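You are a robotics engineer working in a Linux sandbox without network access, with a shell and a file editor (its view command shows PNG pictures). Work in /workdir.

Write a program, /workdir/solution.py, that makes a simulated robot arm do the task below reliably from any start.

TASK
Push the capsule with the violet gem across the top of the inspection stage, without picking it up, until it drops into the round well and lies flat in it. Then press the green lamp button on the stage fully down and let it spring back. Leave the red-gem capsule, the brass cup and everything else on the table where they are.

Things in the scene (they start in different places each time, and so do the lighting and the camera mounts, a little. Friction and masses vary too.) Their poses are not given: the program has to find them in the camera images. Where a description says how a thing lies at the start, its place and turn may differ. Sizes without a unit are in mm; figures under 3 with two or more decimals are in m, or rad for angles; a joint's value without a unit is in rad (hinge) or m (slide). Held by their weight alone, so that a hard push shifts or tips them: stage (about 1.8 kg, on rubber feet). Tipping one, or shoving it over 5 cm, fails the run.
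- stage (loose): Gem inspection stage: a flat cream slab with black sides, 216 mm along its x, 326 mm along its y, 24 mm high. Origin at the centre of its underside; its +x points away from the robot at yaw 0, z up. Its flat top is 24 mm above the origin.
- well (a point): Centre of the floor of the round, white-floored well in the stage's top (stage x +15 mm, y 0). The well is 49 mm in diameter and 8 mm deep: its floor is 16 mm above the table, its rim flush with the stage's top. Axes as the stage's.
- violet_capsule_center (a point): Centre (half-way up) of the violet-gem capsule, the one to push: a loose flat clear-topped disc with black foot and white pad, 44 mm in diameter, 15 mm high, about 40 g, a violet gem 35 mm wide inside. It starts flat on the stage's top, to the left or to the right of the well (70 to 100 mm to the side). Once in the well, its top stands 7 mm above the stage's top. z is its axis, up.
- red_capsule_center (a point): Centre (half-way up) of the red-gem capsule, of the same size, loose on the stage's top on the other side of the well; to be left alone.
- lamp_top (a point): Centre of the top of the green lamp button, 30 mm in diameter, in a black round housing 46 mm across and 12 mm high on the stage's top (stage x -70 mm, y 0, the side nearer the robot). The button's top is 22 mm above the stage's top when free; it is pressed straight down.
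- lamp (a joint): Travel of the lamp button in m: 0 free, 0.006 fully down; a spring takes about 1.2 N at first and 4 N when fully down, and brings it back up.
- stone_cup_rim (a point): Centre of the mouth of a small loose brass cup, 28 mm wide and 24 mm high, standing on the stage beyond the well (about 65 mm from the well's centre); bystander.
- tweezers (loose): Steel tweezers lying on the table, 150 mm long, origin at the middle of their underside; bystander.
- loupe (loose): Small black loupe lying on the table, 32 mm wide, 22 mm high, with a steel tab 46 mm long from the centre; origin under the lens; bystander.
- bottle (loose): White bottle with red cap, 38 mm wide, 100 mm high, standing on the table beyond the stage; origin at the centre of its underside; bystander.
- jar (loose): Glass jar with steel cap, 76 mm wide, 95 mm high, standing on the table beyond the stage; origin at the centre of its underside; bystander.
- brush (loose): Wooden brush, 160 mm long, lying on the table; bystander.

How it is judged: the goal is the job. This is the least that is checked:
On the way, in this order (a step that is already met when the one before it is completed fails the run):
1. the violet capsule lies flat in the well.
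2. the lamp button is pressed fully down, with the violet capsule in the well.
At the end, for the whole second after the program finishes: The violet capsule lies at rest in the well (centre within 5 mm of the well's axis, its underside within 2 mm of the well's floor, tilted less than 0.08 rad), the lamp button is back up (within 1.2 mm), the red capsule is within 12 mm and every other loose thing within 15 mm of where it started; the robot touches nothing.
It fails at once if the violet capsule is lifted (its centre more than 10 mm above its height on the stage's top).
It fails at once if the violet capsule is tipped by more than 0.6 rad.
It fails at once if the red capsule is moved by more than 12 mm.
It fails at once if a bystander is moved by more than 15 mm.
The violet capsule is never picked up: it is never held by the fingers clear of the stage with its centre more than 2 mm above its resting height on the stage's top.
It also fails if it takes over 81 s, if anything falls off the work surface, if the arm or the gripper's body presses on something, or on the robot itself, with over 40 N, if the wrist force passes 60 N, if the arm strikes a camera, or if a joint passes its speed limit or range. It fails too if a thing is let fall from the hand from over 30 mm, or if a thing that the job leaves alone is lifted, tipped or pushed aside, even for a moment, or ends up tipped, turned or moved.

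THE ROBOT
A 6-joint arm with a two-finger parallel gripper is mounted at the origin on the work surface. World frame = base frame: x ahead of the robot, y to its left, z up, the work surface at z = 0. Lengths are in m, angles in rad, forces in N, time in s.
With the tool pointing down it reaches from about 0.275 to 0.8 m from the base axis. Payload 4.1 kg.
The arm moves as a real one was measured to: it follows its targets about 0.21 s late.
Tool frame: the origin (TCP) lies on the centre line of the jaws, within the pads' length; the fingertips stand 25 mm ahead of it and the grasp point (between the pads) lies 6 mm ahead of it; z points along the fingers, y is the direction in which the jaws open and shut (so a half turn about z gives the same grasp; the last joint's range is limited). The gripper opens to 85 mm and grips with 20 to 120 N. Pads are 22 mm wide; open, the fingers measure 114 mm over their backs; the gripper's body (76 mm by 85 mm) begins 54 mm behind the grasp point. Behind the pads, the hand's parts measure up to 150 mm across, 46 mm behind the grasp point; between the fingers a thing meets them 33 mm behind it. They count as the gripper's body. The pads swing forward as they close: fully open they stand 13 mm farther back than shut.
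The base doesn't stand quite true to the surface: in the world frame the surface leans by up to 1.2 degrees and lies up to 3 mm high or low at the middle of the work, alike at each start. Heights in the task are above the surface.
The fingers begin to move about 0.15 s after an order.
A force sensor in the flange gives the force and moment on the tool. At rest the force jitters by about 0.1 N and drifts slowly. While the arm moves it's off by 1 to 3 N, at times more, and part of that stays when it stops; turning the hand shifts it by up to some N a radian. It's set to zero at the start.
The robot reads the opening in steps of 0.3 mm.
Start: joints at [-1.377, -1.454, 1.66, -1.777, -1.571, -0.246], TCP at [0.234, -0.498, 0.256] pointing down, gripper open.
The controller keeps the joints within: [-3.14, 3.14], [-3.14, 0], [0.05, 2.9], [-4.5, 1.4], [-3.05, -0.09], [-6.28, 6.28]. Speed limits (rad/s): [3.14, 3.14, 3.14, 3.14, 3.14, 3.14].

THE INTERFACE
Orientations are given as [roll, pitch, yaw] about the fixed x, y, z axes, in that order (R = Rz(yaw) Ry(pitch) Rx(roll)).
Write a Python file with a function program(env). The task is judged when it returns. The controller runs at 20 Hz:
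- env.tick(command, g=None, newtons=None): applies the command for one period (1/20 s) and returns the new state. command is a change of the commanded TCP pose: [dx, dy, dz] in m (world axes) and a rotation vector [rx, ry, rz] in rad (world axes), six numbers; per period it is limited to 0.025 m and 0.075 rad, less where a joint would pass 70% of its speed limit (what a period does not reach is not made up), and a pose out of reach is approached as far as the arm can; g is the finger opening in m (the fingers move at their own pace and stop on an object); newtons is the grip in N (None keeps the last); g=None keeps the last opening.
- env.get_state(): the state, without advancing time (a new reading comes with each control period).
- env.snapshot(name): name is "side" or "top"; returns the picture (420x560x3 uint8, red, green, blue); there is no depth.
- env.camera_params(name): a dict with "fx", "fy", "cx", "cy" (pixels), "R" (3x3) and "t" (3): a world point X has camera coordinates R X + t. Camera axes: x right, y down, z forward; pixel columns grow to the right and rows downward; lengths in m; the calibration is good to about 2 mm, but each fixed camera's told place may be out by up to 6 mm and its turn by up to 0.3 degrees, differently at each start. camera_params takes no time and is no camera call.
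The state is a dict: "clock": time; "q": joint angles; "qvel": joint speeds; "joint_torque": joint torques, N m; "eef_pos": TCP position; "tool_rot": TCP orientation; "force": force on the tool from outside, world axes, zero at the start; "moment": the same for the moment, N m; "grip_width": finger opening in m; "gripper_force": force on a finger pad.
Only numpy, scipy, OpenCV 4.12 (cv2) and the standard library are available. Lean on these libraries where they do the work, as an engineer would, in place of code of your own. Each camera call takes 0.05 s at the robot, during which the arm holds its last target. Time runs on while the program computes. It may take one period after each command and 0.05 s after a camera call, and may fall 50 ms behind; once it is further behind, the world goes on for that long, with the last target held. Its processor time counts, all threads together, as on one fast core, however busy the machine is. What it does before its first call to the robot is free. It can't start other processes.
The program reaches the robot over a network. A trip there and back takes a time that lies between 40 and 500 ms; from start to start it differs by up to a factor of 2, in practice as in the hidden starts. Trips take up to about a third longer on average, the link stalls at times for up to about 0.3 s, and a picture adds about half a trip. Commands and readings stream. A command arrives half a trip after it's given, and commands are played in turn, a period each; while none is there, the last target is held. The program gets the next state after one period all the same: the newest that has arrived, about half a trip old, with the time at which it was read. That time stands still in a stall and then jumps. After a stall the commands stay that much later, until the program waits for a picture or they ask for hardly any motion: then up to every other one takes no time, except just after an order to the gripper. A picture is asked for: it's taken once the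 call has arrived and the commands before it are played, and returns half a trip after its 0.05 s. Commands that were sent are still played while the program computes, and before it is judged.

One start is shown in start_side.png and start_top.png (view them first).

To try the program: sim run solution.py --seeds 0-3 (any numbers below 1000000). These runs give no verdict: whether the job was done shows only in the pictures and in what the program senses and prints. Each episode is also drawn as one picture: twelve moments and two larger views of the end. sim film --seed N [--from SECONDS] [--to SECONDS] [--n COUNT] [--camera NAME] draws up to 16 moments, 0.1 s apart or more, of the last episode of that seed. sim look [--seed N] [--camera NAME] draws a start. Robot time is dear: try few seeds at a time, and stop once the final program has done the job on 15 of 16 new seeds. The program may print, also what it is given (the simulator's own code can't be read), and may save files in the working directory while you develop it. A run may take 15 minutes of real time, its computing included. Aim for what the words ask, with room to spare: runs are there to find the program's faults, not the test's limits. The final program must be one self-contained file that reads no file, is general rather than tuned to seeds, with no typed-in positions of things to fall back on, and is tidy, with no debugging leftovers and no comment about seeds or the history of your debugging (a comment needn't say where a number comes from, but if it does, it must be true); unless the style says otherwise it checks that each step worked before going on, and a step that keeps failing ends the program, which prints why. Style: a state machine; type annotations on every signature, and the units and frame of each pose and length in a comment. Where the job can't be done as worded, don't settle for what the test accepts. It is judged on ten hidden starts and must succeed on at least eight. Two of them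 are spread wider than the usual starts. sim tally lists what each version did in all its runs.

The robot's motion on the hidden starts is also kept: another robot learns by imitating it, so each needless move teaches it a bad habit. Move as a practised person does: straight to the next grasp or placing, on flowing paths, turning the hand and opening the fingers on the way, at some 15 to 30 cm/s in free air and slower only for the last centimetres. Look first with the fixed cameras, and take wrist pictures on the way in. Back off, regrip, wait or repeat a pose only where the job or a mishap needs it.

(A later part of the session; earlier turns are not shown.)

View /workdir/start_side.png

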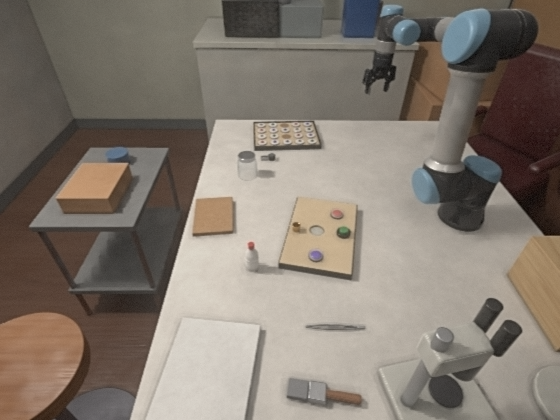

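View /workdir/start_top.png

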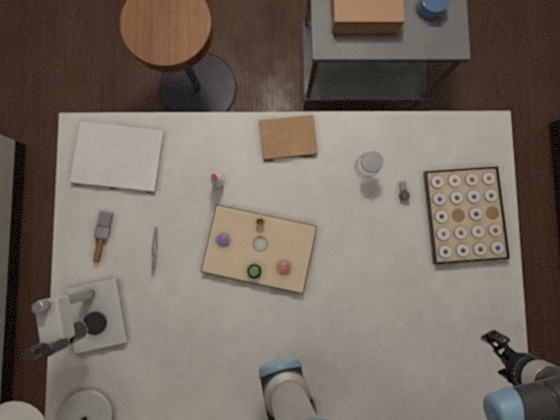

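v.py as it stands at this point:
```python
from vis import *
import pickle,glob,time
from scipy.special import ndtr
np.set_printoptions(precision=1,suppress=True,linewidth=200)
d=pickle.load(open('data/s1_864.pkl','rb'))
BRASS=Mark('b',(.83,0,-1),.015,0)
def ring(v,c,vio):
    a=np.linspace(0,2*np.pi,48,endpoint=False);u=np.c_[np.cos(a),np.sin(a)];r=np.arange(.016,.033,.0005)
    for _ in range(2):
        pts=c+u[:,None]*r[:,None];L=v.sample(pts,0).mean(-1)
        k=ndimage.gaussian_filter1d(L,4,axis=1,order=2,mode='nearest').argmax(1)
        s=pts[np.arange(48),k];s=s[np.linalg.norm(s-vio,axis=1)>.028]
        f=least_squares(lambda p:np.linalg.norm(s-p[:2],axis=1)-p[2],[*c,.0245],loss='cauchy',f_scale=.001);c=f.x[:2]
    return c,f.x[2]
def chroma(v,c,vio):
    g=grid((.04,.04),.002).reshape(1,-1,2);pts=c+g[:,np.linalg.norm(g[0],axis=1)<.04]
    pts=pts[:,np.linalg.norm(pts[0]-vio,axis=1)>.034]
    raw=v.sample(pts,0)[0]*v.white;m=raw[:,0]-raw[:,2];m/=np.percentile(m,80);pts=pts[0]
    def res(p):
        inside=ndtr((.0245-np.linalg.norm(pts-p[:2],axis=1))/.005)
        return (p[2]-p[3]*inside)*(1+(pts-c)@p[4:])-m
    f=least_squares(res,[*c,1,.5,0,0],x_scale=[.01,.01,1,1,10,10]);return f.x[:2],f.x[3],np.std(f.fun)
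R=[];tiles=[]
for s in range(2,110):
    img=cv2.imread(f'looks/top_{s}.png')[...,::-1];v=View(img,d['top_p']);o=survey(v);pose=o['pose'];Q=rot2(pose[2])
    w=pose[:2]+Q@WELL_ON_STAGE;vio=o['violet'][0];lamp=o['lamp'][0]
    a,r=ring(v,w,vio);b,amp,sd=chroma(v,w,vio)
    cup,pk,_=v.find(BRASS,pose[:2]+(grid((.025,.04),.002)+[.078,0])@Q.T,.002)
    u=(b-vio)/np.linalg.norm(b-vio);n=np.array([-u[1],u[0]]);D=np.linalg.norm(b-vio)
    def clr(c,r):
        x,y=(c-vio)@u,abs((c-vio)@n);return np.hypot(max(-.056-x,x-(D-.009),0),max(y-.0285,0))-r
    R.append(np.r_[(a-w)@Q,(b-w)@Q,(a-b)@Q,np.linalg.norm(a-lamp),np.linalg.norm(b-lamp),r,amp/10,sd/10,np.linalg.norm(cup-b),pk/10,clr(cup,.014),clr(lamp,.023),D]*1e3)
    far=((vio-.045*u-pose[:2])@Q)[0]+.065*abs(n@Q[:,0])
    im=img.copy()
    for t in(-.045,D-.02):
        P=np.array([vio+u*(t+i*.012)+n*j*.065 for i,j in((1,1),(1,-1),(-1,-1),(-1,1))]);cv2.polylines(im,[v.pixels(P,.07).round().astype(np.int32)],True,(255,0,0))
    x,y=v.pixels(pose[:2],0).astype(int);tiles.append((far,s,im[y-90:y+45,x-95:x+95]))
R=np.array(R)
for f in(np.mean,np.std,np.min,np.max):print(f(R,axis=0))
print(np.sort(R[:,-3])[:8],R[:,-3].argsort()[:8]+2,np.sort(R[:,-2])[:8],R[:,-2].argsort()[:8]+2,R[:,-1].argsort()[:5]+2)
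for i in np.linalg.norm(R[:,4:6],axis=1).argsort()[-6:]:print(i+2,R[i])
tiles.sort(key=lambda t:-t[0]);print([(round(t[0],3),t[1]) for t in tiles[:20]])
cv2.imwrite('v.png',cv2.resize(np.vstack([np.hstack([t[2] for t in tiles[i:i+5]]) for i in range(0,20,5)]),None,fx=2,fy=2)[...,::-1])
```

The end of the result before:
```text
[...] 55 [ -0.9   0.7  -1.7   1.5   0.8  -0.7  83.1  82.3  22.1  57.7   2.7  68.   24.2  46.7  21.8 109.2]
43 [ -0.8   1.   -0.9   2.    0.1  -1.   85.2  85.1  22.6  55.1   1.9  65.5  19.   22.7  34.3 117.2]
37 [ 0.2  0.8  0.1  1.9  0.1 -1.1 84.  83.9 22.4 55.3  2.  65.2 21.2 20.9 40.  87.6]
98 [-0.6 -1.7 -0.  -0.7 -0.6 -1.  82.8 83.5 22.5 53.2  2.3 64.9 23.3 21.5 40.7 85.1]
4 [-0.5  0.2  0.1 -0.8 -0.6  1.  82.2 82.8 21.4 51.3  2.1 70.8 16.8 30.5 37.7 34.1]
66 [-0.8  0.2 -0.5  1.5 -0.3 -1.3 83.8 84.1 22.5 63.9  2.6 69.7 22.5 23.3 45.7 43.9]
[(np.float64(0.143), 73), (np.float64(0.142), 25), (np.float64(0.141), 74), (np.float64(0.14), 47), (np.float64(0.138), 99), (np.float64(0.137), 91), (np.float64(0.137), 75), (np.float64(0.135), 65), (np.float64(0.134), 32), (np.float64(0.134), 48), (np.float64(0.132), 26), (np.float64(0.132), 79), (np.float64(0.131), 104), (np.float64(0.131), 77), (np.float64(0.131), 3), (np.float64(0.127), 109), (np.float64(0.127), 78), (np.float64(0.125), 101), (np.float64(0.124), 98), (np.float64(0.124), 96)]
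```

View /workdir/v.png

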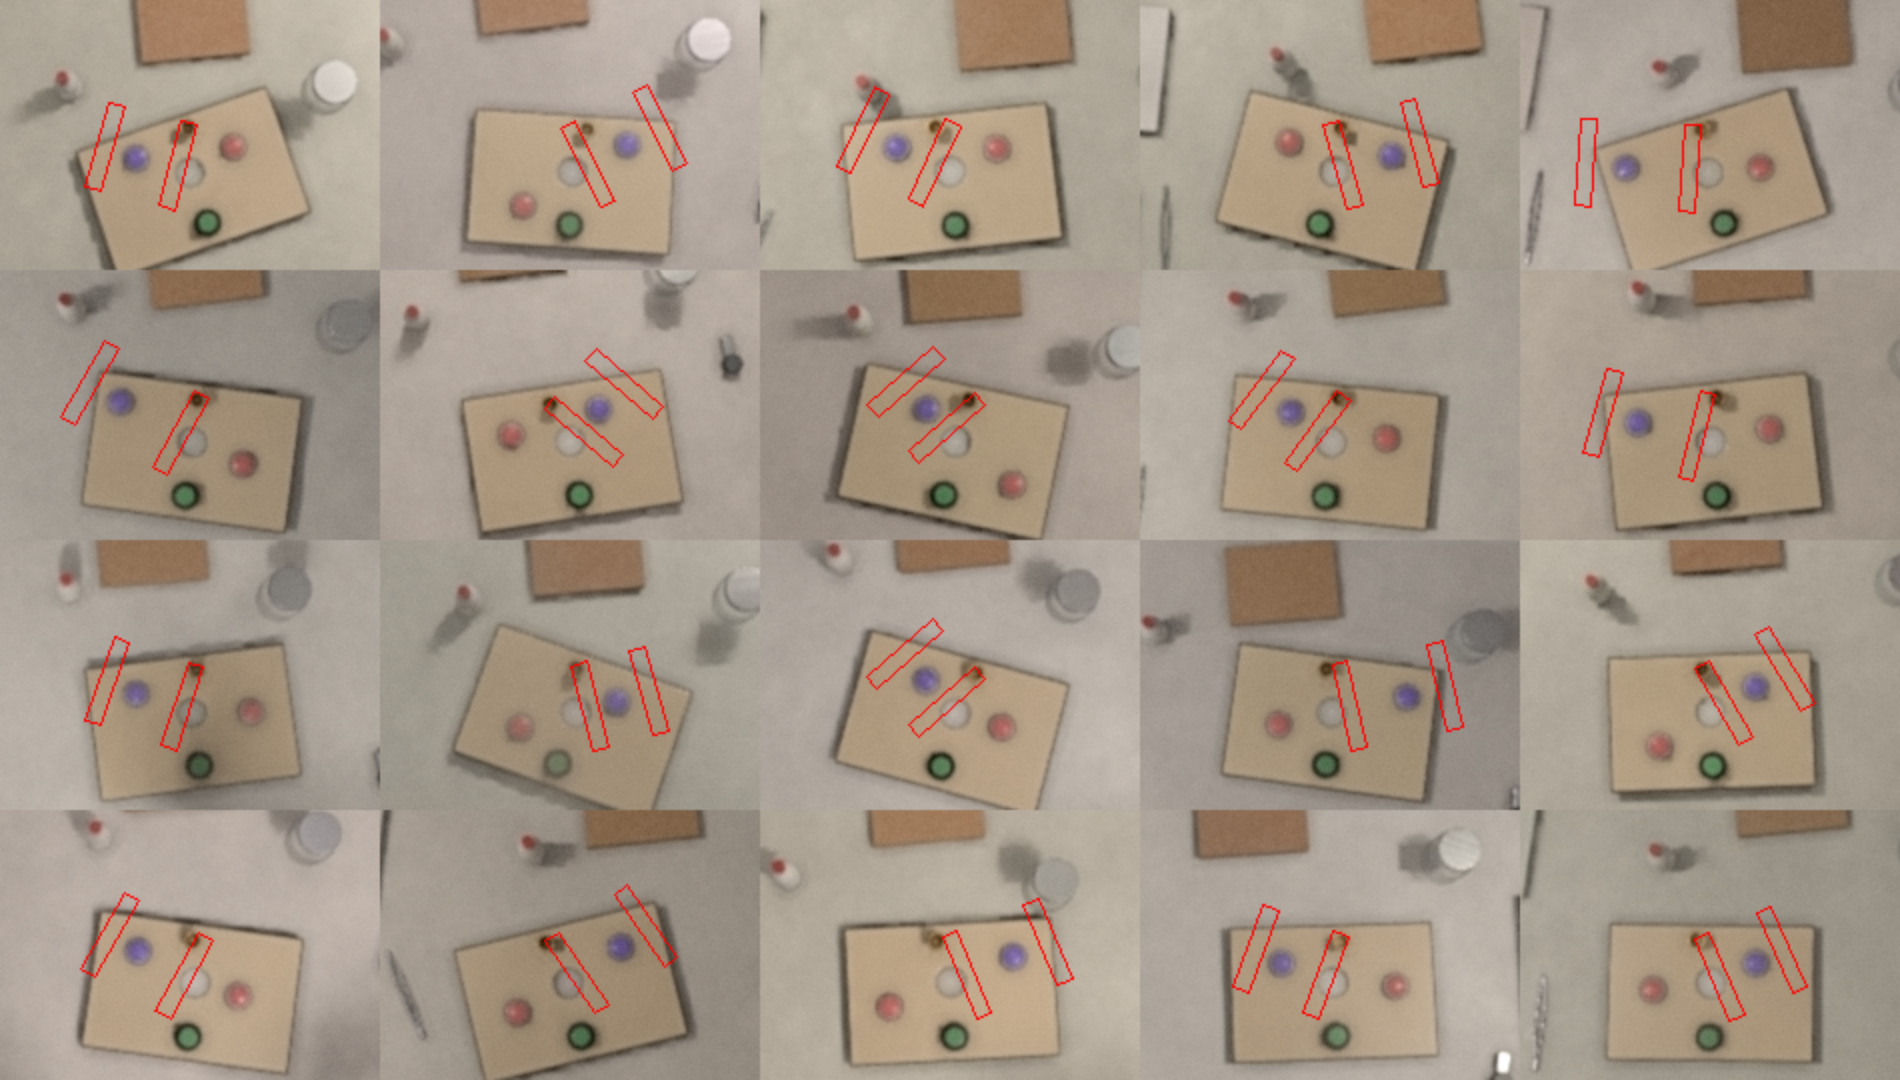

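```bash
cd /workdir; cat > solution.py <<'E'
"""Push the violet capsule into the stage's well, then press the lamp button.

The half-open fingers form a fork that centres the capsule as it pushes it. The
fingertips travel below the top of a capsule on the stage but above the top of one
in the well, so the fork lets go by itself when the capsule drops.

Units are m, rad, N and s. Frames:
  world  the robot's base frame; "xy" is a world (x, y) and a "pose" is the TCP's
         world (x, y, z, yaw) with the tool pointing down;
  stage  origin at the slab's centre, +x from the lamp towards the well;
  hand   origin at the TCP, +x the way the fork faces, y the way the jaws open.
A "height" is measured up from the stage's top.
"""
from __future__ import annotations

from dataclasses import dataclass
from enum import Enum, auto
from itertools import product
from typing import Any, Callable

import cv2
import numpy as np
from scipy import ndimage
from scipy.interpolate import BPoly
from scipy.optimize import least_squares

Array = np.ndarray

# The work surface as a plane in the world frame, measured by touch with this arm.
SURFACE_Z_AT_BASE = 0.00508                 # m, world z at x = y = 0
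SURFACE_SLOPE = np.array([-0.0102, 0.0067])  # dz/dx, dz/dy
SEARCH_CENTRE = np.array([0.56, 0.0])       # m, world xy of the area searched
SEARCH_HALF = np.array([0.28, 0.44])        # m, its half extent along world x, y

# The things.
STAGE_HALF = np.array([0.108, 0.163])       # m, half extent along stage x, y
STAGE_THICKNESS = 0.024                     # m
WELL_ON_STAGE = np.array([0.015, 0.0])      # m, stage frame
LAMP_ON_STAGE = np.array([-0.070, 0.0])     # m, stage frame
WELL_RADIUS, WELL_DEPTH = 0.0245, 0.008     # m
CAPSULE_RADIUS = 0.022                      # m
CUP_RADIUS, HOUSING_RADIUS = 0.014, 0.023   # m
BOTTLE_RADIUS, JAR_RADIUS = 0.019, 0.038    # m
JAR_LID_RADIUS, JAR_LID_HEIGHT = 0.034, 0.071   # m; m, height
BUTTON_DOWN = 0.016                         # m, height of the button's top at its stop

# The hand.
PERIOD = 0.05                               # s
TIP_AHEAD = 0.025                           # m, from the TCP down to the fingertips
FORK_GAP = 0.028                            # m, finger opening while pushing
FINGERS_HALF = np.array([0.011, FORK_GAP / 2 + 0.0145])   # m, hand frame, near the tips
KNUCKLES_HALF = np.array([0.020, 0.066])    # m, hand frame, level with the bottle's top
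# m, along hand x from the TCP to the centre of a capsule that touches both fingers
NEST = FINGERS_HALF[0] + np.sqrt(CAPSULE_RADIUS ** 2 - (FORK_GAP / 2) ** 2)

# The motion.
PUSH_HEIGHT = 0.009                         # m, height of the fingertips in the push
HOVER_HEIGHT = 0.032                        # m, height of the fingertips over the button
RUN_UP = 0.017                              # m, gap behind the capsule on coming down
FOLLOW_THROUGH = 0.008                      # m, travel past the well's centre
CLEARANCE = 0.014                           # m, wanted between hand and bystanders
PRESS_PAST = 0.0007                         # m, commanded beyond the button's stop
AIR_SPEED, PUSH_SPEED, FINE_SPEED = 0.28, 0.08, 0.035   # m/s
ACCELERATION = 0.6                          # m/s^2
TURN_SPEED = 1.2                            # rad/s
STOP_FORCE = 7.5                            # N, well above the button's 4 N spring
BUMP_FORCE = 14.0                           # N, more than the sensor's error in motion
MAX_TRIES = 3                               # per step
TIME_TO_GIVE_UP = 68.0                      # s


class Failure(Exception):
    """The job cannot go on; the message says why."""


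# ---------------------------------------------------------------- geometry

def stage_z(xy: Array) -> Array:
    """World z (m) of the stage's top at world xy (m)."""
    return SURFACE_Z_AT_BASE + xy @ SURFACE_SLOPE + STAGE_THICKNESS


def tcp_at(xy: Array, height: float) -> Array:
    """World TCP position(s) (m) that put the fingertips at a height (m) over xy (m)."""
    return np.concatenate([xy, (stage_z(xy) + height + TIP_AHEAD)[..., None]], axis=-1)


def unit(angle: Array | float) -> Array:
    """Unit vector(s) in the plane at an angle (rad) from +x."""
    return np.stack([np.cos(angle), np.sin(angle)], axis=-1)


def left_of(vector: Array) -> Array:
    """Plane vector(s) turned by a quarter turn anticlockwise."""
    return vector[..., ::-1] * [-1.0, 1.0]


def turned(points: Array, angle: float) -> Array:
    """Plane points (m) turned about their frame's origin by an angle (rad)."""
    return points * np.cos(angle) + left_of(points) * np.sin(angle)


def grid(half: Array | tuple[float, float], step: float) -> Array:
    """Plane points (m), step (m) apart, filling a rectangle of half extent half (m)."""
    axes = [np.linspace(-h, h, round(2 * h / step) + 1) for h in half]
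    return np.stack(np.meshgrid(*axes, indexing="ij"), axis=-1)


def bezier(*controls: Array) -> Array:
    """Points along a Bezier curve, in the control points' own units and frame."""
    return BPoly(np.array(controls)[:, None], [0, 1])(np.linspace(0, 1, 60))


# ---------------------------------------------------------------- vision

@dataclass(frozen=True)
class Mark:
    """A round coloured patch."""
    name: str
    mix: tuple[float, float, float]     # weights of red, green, blue that bring it out
    height: float                       # m, height at which its colour appears
    contrast: float                     # least value of the mix over its surroundings


VIOLET_GEM = Mark("violet gem", (0.0, -1.0, 1.0), 0.011, 0.15)
SUNK_GEM = Mark("violet gem", VIOLET_GEM.mix, VIOLET_GEM.height - WELL_DEPTH, 0.15)
RED_GEM = Mark("red gem", (1.0, -1.3, 0.3), 0.011, 0.08)
BUTTON = Mark("green button", (-0.8, 1.0, -0.2), 0.020, 0.07)
CUP = Mark("brass cup", (0.83, 0.0, -1.0), 0.015, 0.05)
BOTTLE_CAP = Mark("bottle cap", (1.0, -1.6, 0.6), 0.072, 0.10)


class View:
    """One picture, read at world positions and white-balanced on the table."""

    def __init__(self, env: Any, camera: str, shift: Array | float = 0.0) -> None:
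        """shift (m, world xy) is what this camera's positions are known to be short by."""
        self.camera = camera
        self.shift = shift
        self.image = env.snapshot(camera).astype(np.float32)
        self.params = env.camera_params(camera)
        table = self.colours(SEARCH_CENTRE + grid(SEARCH_HALF, 0.01), -STAGE_THICKNESS)
        self.image /= np.median(table, axis=(0, 1))

    def colours(self, xy: Array, height: float) -> Array:
        """Colours seen at a 2-D array of world xy (m) at one height (m)."""
        p = self.params
        world = np.dstack([xy - self.shift, stage_z(xy) + height])
        seen = world @ p["R"].T + p["t"]
        pixels = seen[..., :2] / seen[..., 2:] * [p["fx"], p["fy"]] + [p["cx"], p["cy"]]
        return cv2.remap(self.image, pixels.astype(np.float32), None, cv2.INTER_LINEAR)

    def weight(self, xy: Array) -> Array:
        """2x2 weight of a position seen near world xy (m): low along the line of sight."""
        ray = np.append(xy, stage_z(xy)) + self.params["R"].T @ self.params["t"]
        return np.eye(2) - np.outer(ray[:2], ray[:2]) / (ray @ ray)

    def find(self, mark: Mark, area: Array) -> Array | None:
        """World xy (m) of the mark's centre within a grid of world xy (m), if it is there."""
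        step = np.linalg.norm(area[0, 1] - area[0, 0])
        score = ndimage.gaussian_filter(self.colours(area, mark.height) @ mark.mix, 0.007 / step)
        patch = area.reshape(-1, 2)[score.argmax()] + grid((0.035, 0.035), 0.001)
        score = self.colours(patch, mark.height) @ mark.mix
        score -= np.median(score)
        middle = (len(patch) // 2,) * 2
        peak = score[middle]
        if peak < mark.contrast:
            return None
        labels, _ = ndimage.label(score > 0.4 * peak)
        mass = (labels == labels[middle]) * (np.minimum(score, 0.8 * peak) - 0.4 * peak)
        return np.average(patch.reshape(-1, 2), axis=0, weights=mass.ravel())

    def require(self, mark: Mark, area: Array) -> Array:
        """As find(), for a mark that has to be there."""
        xy = self.find(mark, area)
        if xy is None:
            raise Failure(f"the {self.camera} camera does not show the {mark.name}")
        return xy


def on_stage(points: Array, lamp: Array, yaw: float) -> Array:
    """World xy (m) of stage-frame points (m), given the lamp's world xy (m) and stage yaw (rad)."""
    return lamp + turned(points - LAMP_ON_STAGE, yaw)


def find_stage_yaw(top: View, lamp: Array) -> float:
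    """The stage's rough world yaw (rad): the turn about the lamp's xy (m) that covers most cream."""
    slab = grid(STAGE_HALF - 0.004, 0.008)

    def cream(yaw: float) -> float:
        rgb = top.colours(on_stage(slab, lamp, yaw), 0.0)
        return np.clip((rgb[..., 0] - rgb[..., 2]) / (rgb.sum(axis=-1) + 0.1), 0.0, 0.05).mean()

    return max(np.arange(-1.2, 1.2, 0.025), key=cream)


def find_well(top: View, guess: Array, capsule: Array) -> Array:
    """World xy (m) of the well, from the dark line of its wall near a guess (m, world xy).

    The part of the wall next to the capsule (m, world xy) is left out.
    """
    spokes = unit(np.linspace(0, 2 * np.pi, 48, endpoint=False))[:, None]
    radii = WELL_RADIUS + np.arange(-0.011, 0.009, 0.0005)[:, None]
    centre = guess
    for _ in range(3):
        points = centre + spokes * radii
        grey = top.colours(points, 0.0).mean(axis=-1)
        dip = ndimage.gaussian_filter1d(grey, 4, order=2, mode="nearest").argmax(axis=1)
        wall = points[np.arange(len(points)), dip]
        wall = wall[np.linalg.norm(wall - capsule, axis=1) > CAPSULE_RADIUS + 0.006]
        if len(wall) < 12:
            return guess
        fit = least_squares(lambda c: np.linalg.norm(wall - c[:2], axis=1) - c[2],
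                            [*centre, WELL_RADIUS], loss="cauchy", f_scale=0.001)
        centre = fit.x[:2]
    if np.median(np.abs(fit.fun)) > 0.0015 or np.linalg.norm(centre - guess) > 0.010:
        raise Failure("the well is not where the stage's layout puts it")
    return centre


def find_jar(top: View, area: Array) -> Array:
    """World xy (m) of the best lid-sized circle, light or dark, in a grid of world xy (m)."""
    step = np.linalg.norm(area[0, 1] - area[0, 0])
    grey = ndimage.gaussian_filter(top.colours(area, JAR_LID_HEIGHT).mean(axis=-1), 1.0)
    along, across = np.gradient(grey)
    edges = (along + 1j * across) ** 2 / (along ** 2 + across ** 2 + 0.015 ** 2)
    offsets = grid((15 * step, 15 * step), step) @ [1, 1j]
    ring = np.exp(-((np.abs(offsets) - JAR_LID_RADIUS) / 0.004) ** 2 + 2j * np.angle(offsets))
    score = cv2.filter2D(edges.real, -1, ring.real) + cv2.filter2D(edges.imag, -1, ring.imag)
    return area.reshape(-1, 2)[score.argmax()]


@dataclass
class Scene:
    """What the cameras found; every position is a world xy (m)."""
    capsule: Array
    well: Array
    lamp: Array
    slab: Array                         # grid of points over the stage's top
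    low: list[tuple[Array, float]]      # centre, radius (m) of what the fingers could hit
    tall: list[tuple[Array, float]]     # centre, radius (m) of what the knuckles could hit
    shifts: dict[str, Array]            # each camera's correction, see View


def survey(env: Any) -> Scene:
    """Find everything in the top picture; the side picture evens out the calibration error."""
    top, side = View(env, "top"), View(env, "side")
    lamp = top.require(BUTTON, SEARCH_CENTRE + grid(SEARCH_HALF, 0.004))
    yaw = find_stage_yaw(top, lamp)
    slab = on_stage(grid(STAGE_HALF - 0.010, 0.003), lamp, yaw)
    capsule = top.require(VIOLET_GEM, slab)
    well = find_well(top, on_stage(WELL_ON_STAGE, lamp, yaw), capsule)

    beyond_well = on_stage(grid((0.025, 0.045), 0.002) + [0.078, 0.0], lamp, yaw)
    beyond_stage = on_stage(grid((0.090, 0.330), 0.003) + [0.210, 0.0], lamp, yaw)
    low = [(lamp, HOUSING_RADIUS), (top.require(RED_GEM, slab), CAPSULE_RADIUS),
           (top.require(CUP, beyond_well), CUP_RADIUS)]
    tall = [(top.find(BOTTLE_CAP, beyond_stage), BOTTLE_RADIUS),
            (find_jar(top, beyond_stage), JAR_RADIUS)]

    near = grid((0.03, 0.03), 0.002)
    apart = (side.require(VIOLET_GEM, capsule + near) - capsule
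             + side.require(BUTTON, lamp + near) - lamp) / 2
    shift = np.linalg.solve(top.weight(well) + side.weight(well), side.weight(well) @ apart)
    return Scene(capsule + shift, well + shift, lamp + shift, slab + shift,
                 [(xy + shift, radius) for xy, radius in low],
                 [(xy + shift, radius) for xy, radius in tall if xy is not None],
                 {"top": shift, "side": shift - apart})


# ---------------------------------------------------------------- planning

def fork_path(scene: Scene, bend: float, skew: float) -> tuple[Array, Array]:
    """The TCP's world xy (m) and the fork's world heading (rad) along one push.

    bend (m) bows the capsule's track to its left; skew (rad) turns the fork off the track.
    """
    ahead = (scene.well - scene.capsule) / np.linalg.norm(scene.well - scene.capsule)
    middle = (scene.capsule + scene.well) / 2 + 2 * bend * left_of(ahead)
    track = bezier(scene.capsule, middle, scene.well)
    course = np.unwrap(np.angle(np.gradient(track, axis=0) @ [1, 1j]))
    steps = np.linspace(0.1, 1.0, 10)[:, None]
    track = np.vstack([track[0] - RUN_UP * steps[::-1] * unit(course[0] + skew), track,
                       track[-1] + FOLLOW_THROUGH * steps * unit(course[-1])])
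    heading = np.pad(course, len(steps), mode="edge") + skew
    return track - NEST * unit(heading), heading


def least_gap(scene: Scene, xy: Array, heading: Array) -> float:
    """Least gap (m) from hand or capsule to a bystander along world xy (m) and heading (rad)."""
    facing = unit(heading)
    gaps = [np.linalg.norm(centre - xy - NEST * facing, axis=1) - CAPSULE_RADIUS - radius
            for centre, radius in scene.low]
    for things, half in ((scene.low, FINGERS_HALF), (scene.tall, KNUCKLES_HALF)):
        for centre, radius in things:
            in_hand = np.einsum("nj,knj->nk", centre - xy, [facing, left_of(facing)])
            gaps.append(np.linalg.norm(np.maximum(np.abs(in_hand) - half, 0), axis=1) - radius)
    return float(np.min(gaps))


def plan_push(scene: Scene) -> tuple[Array, Array]:
    """The plainest fork_path() that keeps clear of the bystanders."""
    distance = np.linalg.norm(scene.well - scene.capsule)   # m

    def cost(choice: tuple[float, float]) -> float:
        shortfall = max(CLEARANCE - least_gap(scene, *fork_path(scene, *choice)), 0.0)
        return shortfall + 0.2 * abs(choice[0]) + 0.005 * abs(choice[1])

    choices = product(distance * np.linspace(-0.14, 0.14, 5), np.linspace(-0.4, 0.4, 9))
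    path = fork_path(scene, *min(choices, key=cost))
    if least_gap(scene, *path) < 0.0:
        raise Failure("there is no room to push the capsule without hitting something")
    return path


def timed(poses: Array, speeds: Array) -> Array:
    """One pose per period, from rest to rest, along poses with a speed limit (m/s) at each."""
    moves = np.diff(poses, axis=0)
    lengths = np.maximum(np.linalg.norm(moves[:, :3], axis=1), 1e-6)    # m
    travel = np.append(0.0, np.cumsum(lengths))                         # m
    limits = np.concatenate([[0.0], speeds[1:-1], [0.0]])
    speeds = np.sqrt(np.min(limits ** 2 + 2 * ACCELERATION * np.abs(travel[:, None] - travel), 1))
    spans = np.maximum(2 * lengths / (speeds[1:] + speeds[:-1]), np.abs(moves[:, 3]) / TURN_SPEED)
    times = np.append(0.0, np.cumsum(spans))
    clock = np.arange(-PERIOD, times[-1] + 3 * PERIOD, PERIOD)
    samples = np.column_stack([np.interp(clock, times, column) for column in poses.T])
    return ndimage.uniform_filter1d(samples, 3, axis=0, mode="nearest")[1:]


# ---------------------------------------------------------------- the arm

class Arm:
    """Streams poses to the controller and keeps the newest state."""

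    def __init__(self, env: Any) -> None:
        self.env = env
        self.state = env.get_state()
        self.pose = np.append(self.state["eef_pos"], self.state["tool_rot"][2])   # commanded

    def step(self, pose: Array, opening: float | None = None) -> None:
        """Command a pose, and a finger opening (m), for one period."""
        dx, dy, dz, dyaw = pose - self.pose
        self.state = self.env.tick([dx, dy, dz, 0.0, 0.0, dyaw], opening, 20.0)
        self.pose = pose

    def glide(self, points: Array, speed: float, shut_above: float = np.inf) -> None:
        """Follow world TCP positions (m) at speed (m/s), shutting the fingers above a world z (m)."""
        poses = np.column_stack([points, np.full(len(points), self.pose[3])])
        for pose in timed(poses, np.full(len(poses), speed)):
            self.step(pose, 0.0 if pose[2] > shut_above else None)

    def hop(self, xy: Array, height: float, shut: bool = False) -> None:
        """Rise clear of the things on the stage and arc over to a height (m) at world xy (m)."""
        start = self.pose[:3]
        rise = np.append(start[:2], max(start[2], tcp_at(start[:2], 0.05)[2]))
        arc = bezier(start, rise, tcp_at(xy, max(height, 0.05)), tcp_at(xy, height))
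        self.glide(arc, AIR_SPEED, tcp_at(start[:2], 0.025)[2] if shut else np.inf)

    def hold_until(self, done: Callable[[], bool], seconds: float) -> bool:
        """Hold the pose until done() or for at most seconds (s); returns done()."""
        for _ in range(round(seconds / PERIOD)):
            if done():
                break
            self.step(self.pose)
        return done()


# ---------------------------------------------------------------- the job

class State(Enum):
    SURVEY = auto()
    PUSH = auto()
    CHECK_DROP = auto()
    PRESS = auto()
    INSPECT = auto()
    DONE = auto()


class Job:
    """The state machine: each state's method does its step and returns the next state."""

    def __init__(self, env: Any) -> None:
        self.env = env
        self.arm = Arm(env)
        self.scene: Scene
        self.tries = dict.fromkeys(State, 0)
        self.trouble = ""                   # what last went wrong
        self.pressed = False
        self.aim = np.zeros(2)              # m, world xy added to every push and press
        self.heading = np.zeros(2)          # world unit vector of the last push

    def run(self) -> None:
        steps = {State.SURVEY: self.survey, State.PUSH: self.push,
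                 State.CHECK_DROP: self.check_drop, State.PRESS: self.press,
                 State.INSPECT: self.inspect}
        state = State.SURVEY
        while state is not State.DONE:
            self.tries[state] += 1
            if state is not State.INSPECT:
                if self.tries[state] > MAX_TRIES:
                    raise Failure(f"{state.name} failed {MAX_TRIES} times: {self.trouble}")
                if state is State.PUSH and self.arm.state["clock"] > TIME_TO_GIVE_UP:
                    raise Failure(f"no time for another push: {self.trouble}")
            state = steps[state]()

    def mishap(self, trouble: str, then: State) -> State:
        self.trouble = trouble
        print(f"Mishap: {trouble}.")
        return then

    def view(self, camera: str) -> View:
        return View(self.env, camera, self.scene.shifts[camera])

    def survey(self) -> State:
        """Find the things while the arm is still out of the pictures."""
        try:
            self.scene = survey(self.env)
        except Failure as failure:
            return self.mishap(str(failure), State.SURVEY)
        return State.PUSH

    def push(self) -> State:
        """Swoop down behind the capsule and push it over the well, in one motion."""
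        arm = self.arm
        self.pressed = False
        xy, heading = plan_push(self.scene)
        self.heading = unit(heading[-1])
        xy = xy + self.aim
        yaw = heading + np.pi * np.round((arm.pose[3] - heading[0]) / np.pi)

        start, low = arm.pose[:3], tcp_at(xy[0], PUSH_HEIGHT)
        halfway = np.append((start[:2] + xy[0]) / 2, start[2])
        above = np.append(xy[0], min(start[2], tcp_at(xy[0], 0.15)[2]))
        swoop = bezier(start, halfway, above, low)[:-1]
        share = np.minimum(np.linspace(0.0, 1.3, len(swoop)), 1.0)
        swoop_yaw = arm.pose[3] + (yaw[0] - arm.pose[3]) * share ** 2 * (3 - 2 * share)
        poses = np.vstack([np.column_stack([swoop, swoop_yaw]),
                           np.column_stack([tcp_at(xy, PUSH_HEIGHT), yaw])])
        to_go = np.linalg.norm(xy - xy[-1], axis=1)     # m
        push_speeds = np.where(to_go < FOLLOW_THROUGH + 0.012, FINE_SPEED, PUSH_SPEED)
        push_speeds[0] = FINE_SPEED
        speeds = np.append(np.full(len(swoop), AIR_SPEED), push_speeds)

        rest_force = arm.state["force"]
        for pose in timed(poses, speeds):
            arm.step(pose, FORK_GAP)
            is_low = arm.state["eef_pos"][2] < low[2] + 0.07
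            if is_low and np.linalg.norm(arm.state["force"] - rest_force) > BUMP_FORCE:
                return self.mishap("the hand bumped into something", State.INSPECT)
        return State.CHECK_DROP

    def check_drop(self) -> State:
        """Go on to the button, and from there see whether the capsule has dropped."""
        self.arm.hop(self.scene.lamp + self.aim, HOVER_HEIGHT, shut=True)
        gem = self.view("side").find(SUNK_GEM, self.scene.slab)
        if gem is None or np.linalg.norm(gem - self.scene.well) > 0.005:
            return self.mishap("the capsule is not seen in the well", State.INSPECT)
        return State.PRESS

    def press(self) -> State:
        """Press with shut fingers until the force shows that the button is at its stop."""
        arm = self.arm
        xy = self.scene.lamp + self.aim     # m, world
        if np.linalg.norm(arm.pose[:2] - xy) > 0.001:
            arm.hop(xy, HOVER_HEIGHT, shut=True)
        free_force = self.env.get_state()["force"][2]

        def at_stop() -> bool:
            return arm.state["force"][2] - free_force > STOP_FORCE

        for depth in PRESS_PAST * np.arange(1, 4):      # m, past the expected stop
            arm.glide(np.linspace(arm.pose[:3], tcp_at(xy, BUTTON_DOWN - depth), 20), FINE_SPEED)
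            if arm.hold_until(at_stop, 1.8):
                break
        else:
            return self.mishap("the button's stop was not felt", State.INSPECT)
        if arm.state["eef_pos"][2] > tcp_at(xy, BUTTON_DOWN + 0.002)[2]:
            return self.mishap("the button stuck before it was fully down", State.INSPECT)
        self.pressed = True
        return State.INSPECT

    def inspect(self) -> State:
        """Withdraw out of both cameras' way and see what is left to do."""
        arm, scene = self.arm, self.scene
        arm.hop(scene.lamp - [0.05, 0.0], 0.09)
        arm.hold_until(lambda: np.linalg.norm(arm.state["eef_pos"] - arm.pose[:3]) < 0.02, 2.0)
        top, side = self.view("top"), self.view("side")

        gem = top.require(SUNK_GEM, scene.slab)
        miss = gem - scene.well             # m, world xy
        parallax = side.require(SUNK_GEM, scene.slab) - gem     # m; grows with the gem's height
        if np.linalg.norm(miss) > 0.0045 or np.linalg.norm(parallax) > 0.003:
            scene.capsule = top.require(VIOLET_GEM, scene.slab)
            if np.linalg.norm(miss) < WELL_RADIUS:
                sideways = left_of(self.heading)
                self.aim = self.aim - np.clip(miss @ sideways, -0.008, 0.008) * sideways
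            return self.mishap("the capsule does not lie flat in the well", State.PUSH)
        if not self.pressed:
            return State.PRESS
        button = side.require(BUTTON, scene.lamp + grid((0.03, 0.03), 0.002))
        if np.linalg.norm(button - scene.lamp) > 0.0045:
            return self.mishap("the button has not sprung back", State.PRESS)
        return State.DONE


def program(env: Any) -> None:
    try:
        Job(env).run()
        print("Done: the capsule lies in the well; the button was pressed and is back up.")
    except Failure as failure:
        print(f"Stopped: {failure}.")
E
cat > off.py <<'E'
import solution as S, numpy as np, cv2, pickle, glob, time
np.set_printoptions(precision=1,suppress=True,linewidth=200)
d=pickle.load(open('data/s1_864.pkl','rb'))
class Env:
    def __init__(s,k): s.k=k
    def snapshot(s,n): return cv2.imread(f'looks/top_{s.k}.png')[...,::-1]
    def camera_params(s,n): return d['top_p']
def px(xy,h):
    p=d['top_p'];X=np.concatenate([xy,(S.stage_z(xy)+h)[...,None]],-1)@p['R'].T+p['t'];return X[...,:2]/X[...,2:]*p['fx']+[p['cx'],p['cy']]
tiles=[];T=[]
for k in range(2,110):
    t=time.process_time()
    try: sc=S.survey(Env(k)); xy,h=S.plan_push(sc)
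    except S.Failure as e: print(k,e); continue
    T.append(time.process_time()-t)
    g0=S.least_gap(sc,*S.fork_path(sc,0,0))
    if g0<.014 or len(sc.tall)<2: print(k,len(sc.tall),round(g0*1e3,1),round(S.least_gap(sc,xy,h)*1e3,1),(h[[0,-1]]-S.fork_path(sc,0,0)[1][0]).round(2)*57)
    im=Env(k).snapshot(0).copy()
    for (c,r),hh in [(x,.01) for x in sc.low+[(sc.well,.0245)]]+[(x,.07) for x in sc.tall]:
        cv2.circle(im,tuple((px(c,hh)*16).astype(int).tolist()),int(r*330*16),(255,0,0),1,cv2.LINE_AA,4)
    tiles.append(im[110:290,170:410])
print(np.mean(T),max(T))
tiles+=[tiles[0]*0]*(108-len(tiles))
cv2.imwrite('v.png',np.vstack([np.hstack(tiles[i:i+9]) for i in range(0,108,9)])[...,::-1])
E
python3 off.py
```

View /workdir/v.png

```text
15 1 14.4 14.4 [ 0. -0.]
21 1 23.5 23.5 [ 0. -0.]
25 2 5.4 15.2 [  9.7 -21.1]
27 2 -2.1 14.0 [-32.5  -1.7]
31 1 16.4 16.4 [0. 0.]
34 2 9.9 13.8 [11.4 11.4]
38 1 27.2 27.2 [ 0. -0.]
44 1 29.7 29.7 [ 0. -0.]
51 1 29.5 29.5 [ 0. -0.]
56 2 9.7 13.7 [11.4 11.4]
57 1 24.2 24.2 [0. 0.]
61 2 12.4 14.3 [-5.7 -5.7]
70 2 13.7 13.7 [0. 0.]
71 2 8.5 14.7 [-17.1 -17.1]
74 2 -7.0 15.3 [-28.5  28.5]
76 1 27.2 27.2 [ 0. -0.]
77 1 16.5 16.5 [ 0. -0.]
80 1 17.0 17.0 [ 0. -0.]
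83 1 27.6 27.6 [0. 0.]
84 2 13.4 15.2 [-5.7 -5.7]
86 2 13.1 15.0 [5.7 5.7]
92 1 22.2 22.2 [0. 0.]
98 1 20.9 20.9 [ 0. -0.]
107 1 13.7 13.7 [0. 0.]
109 2 13.1 15.0 [5.7 5.7]
0.06194172647222226 0.08983754900000007
```

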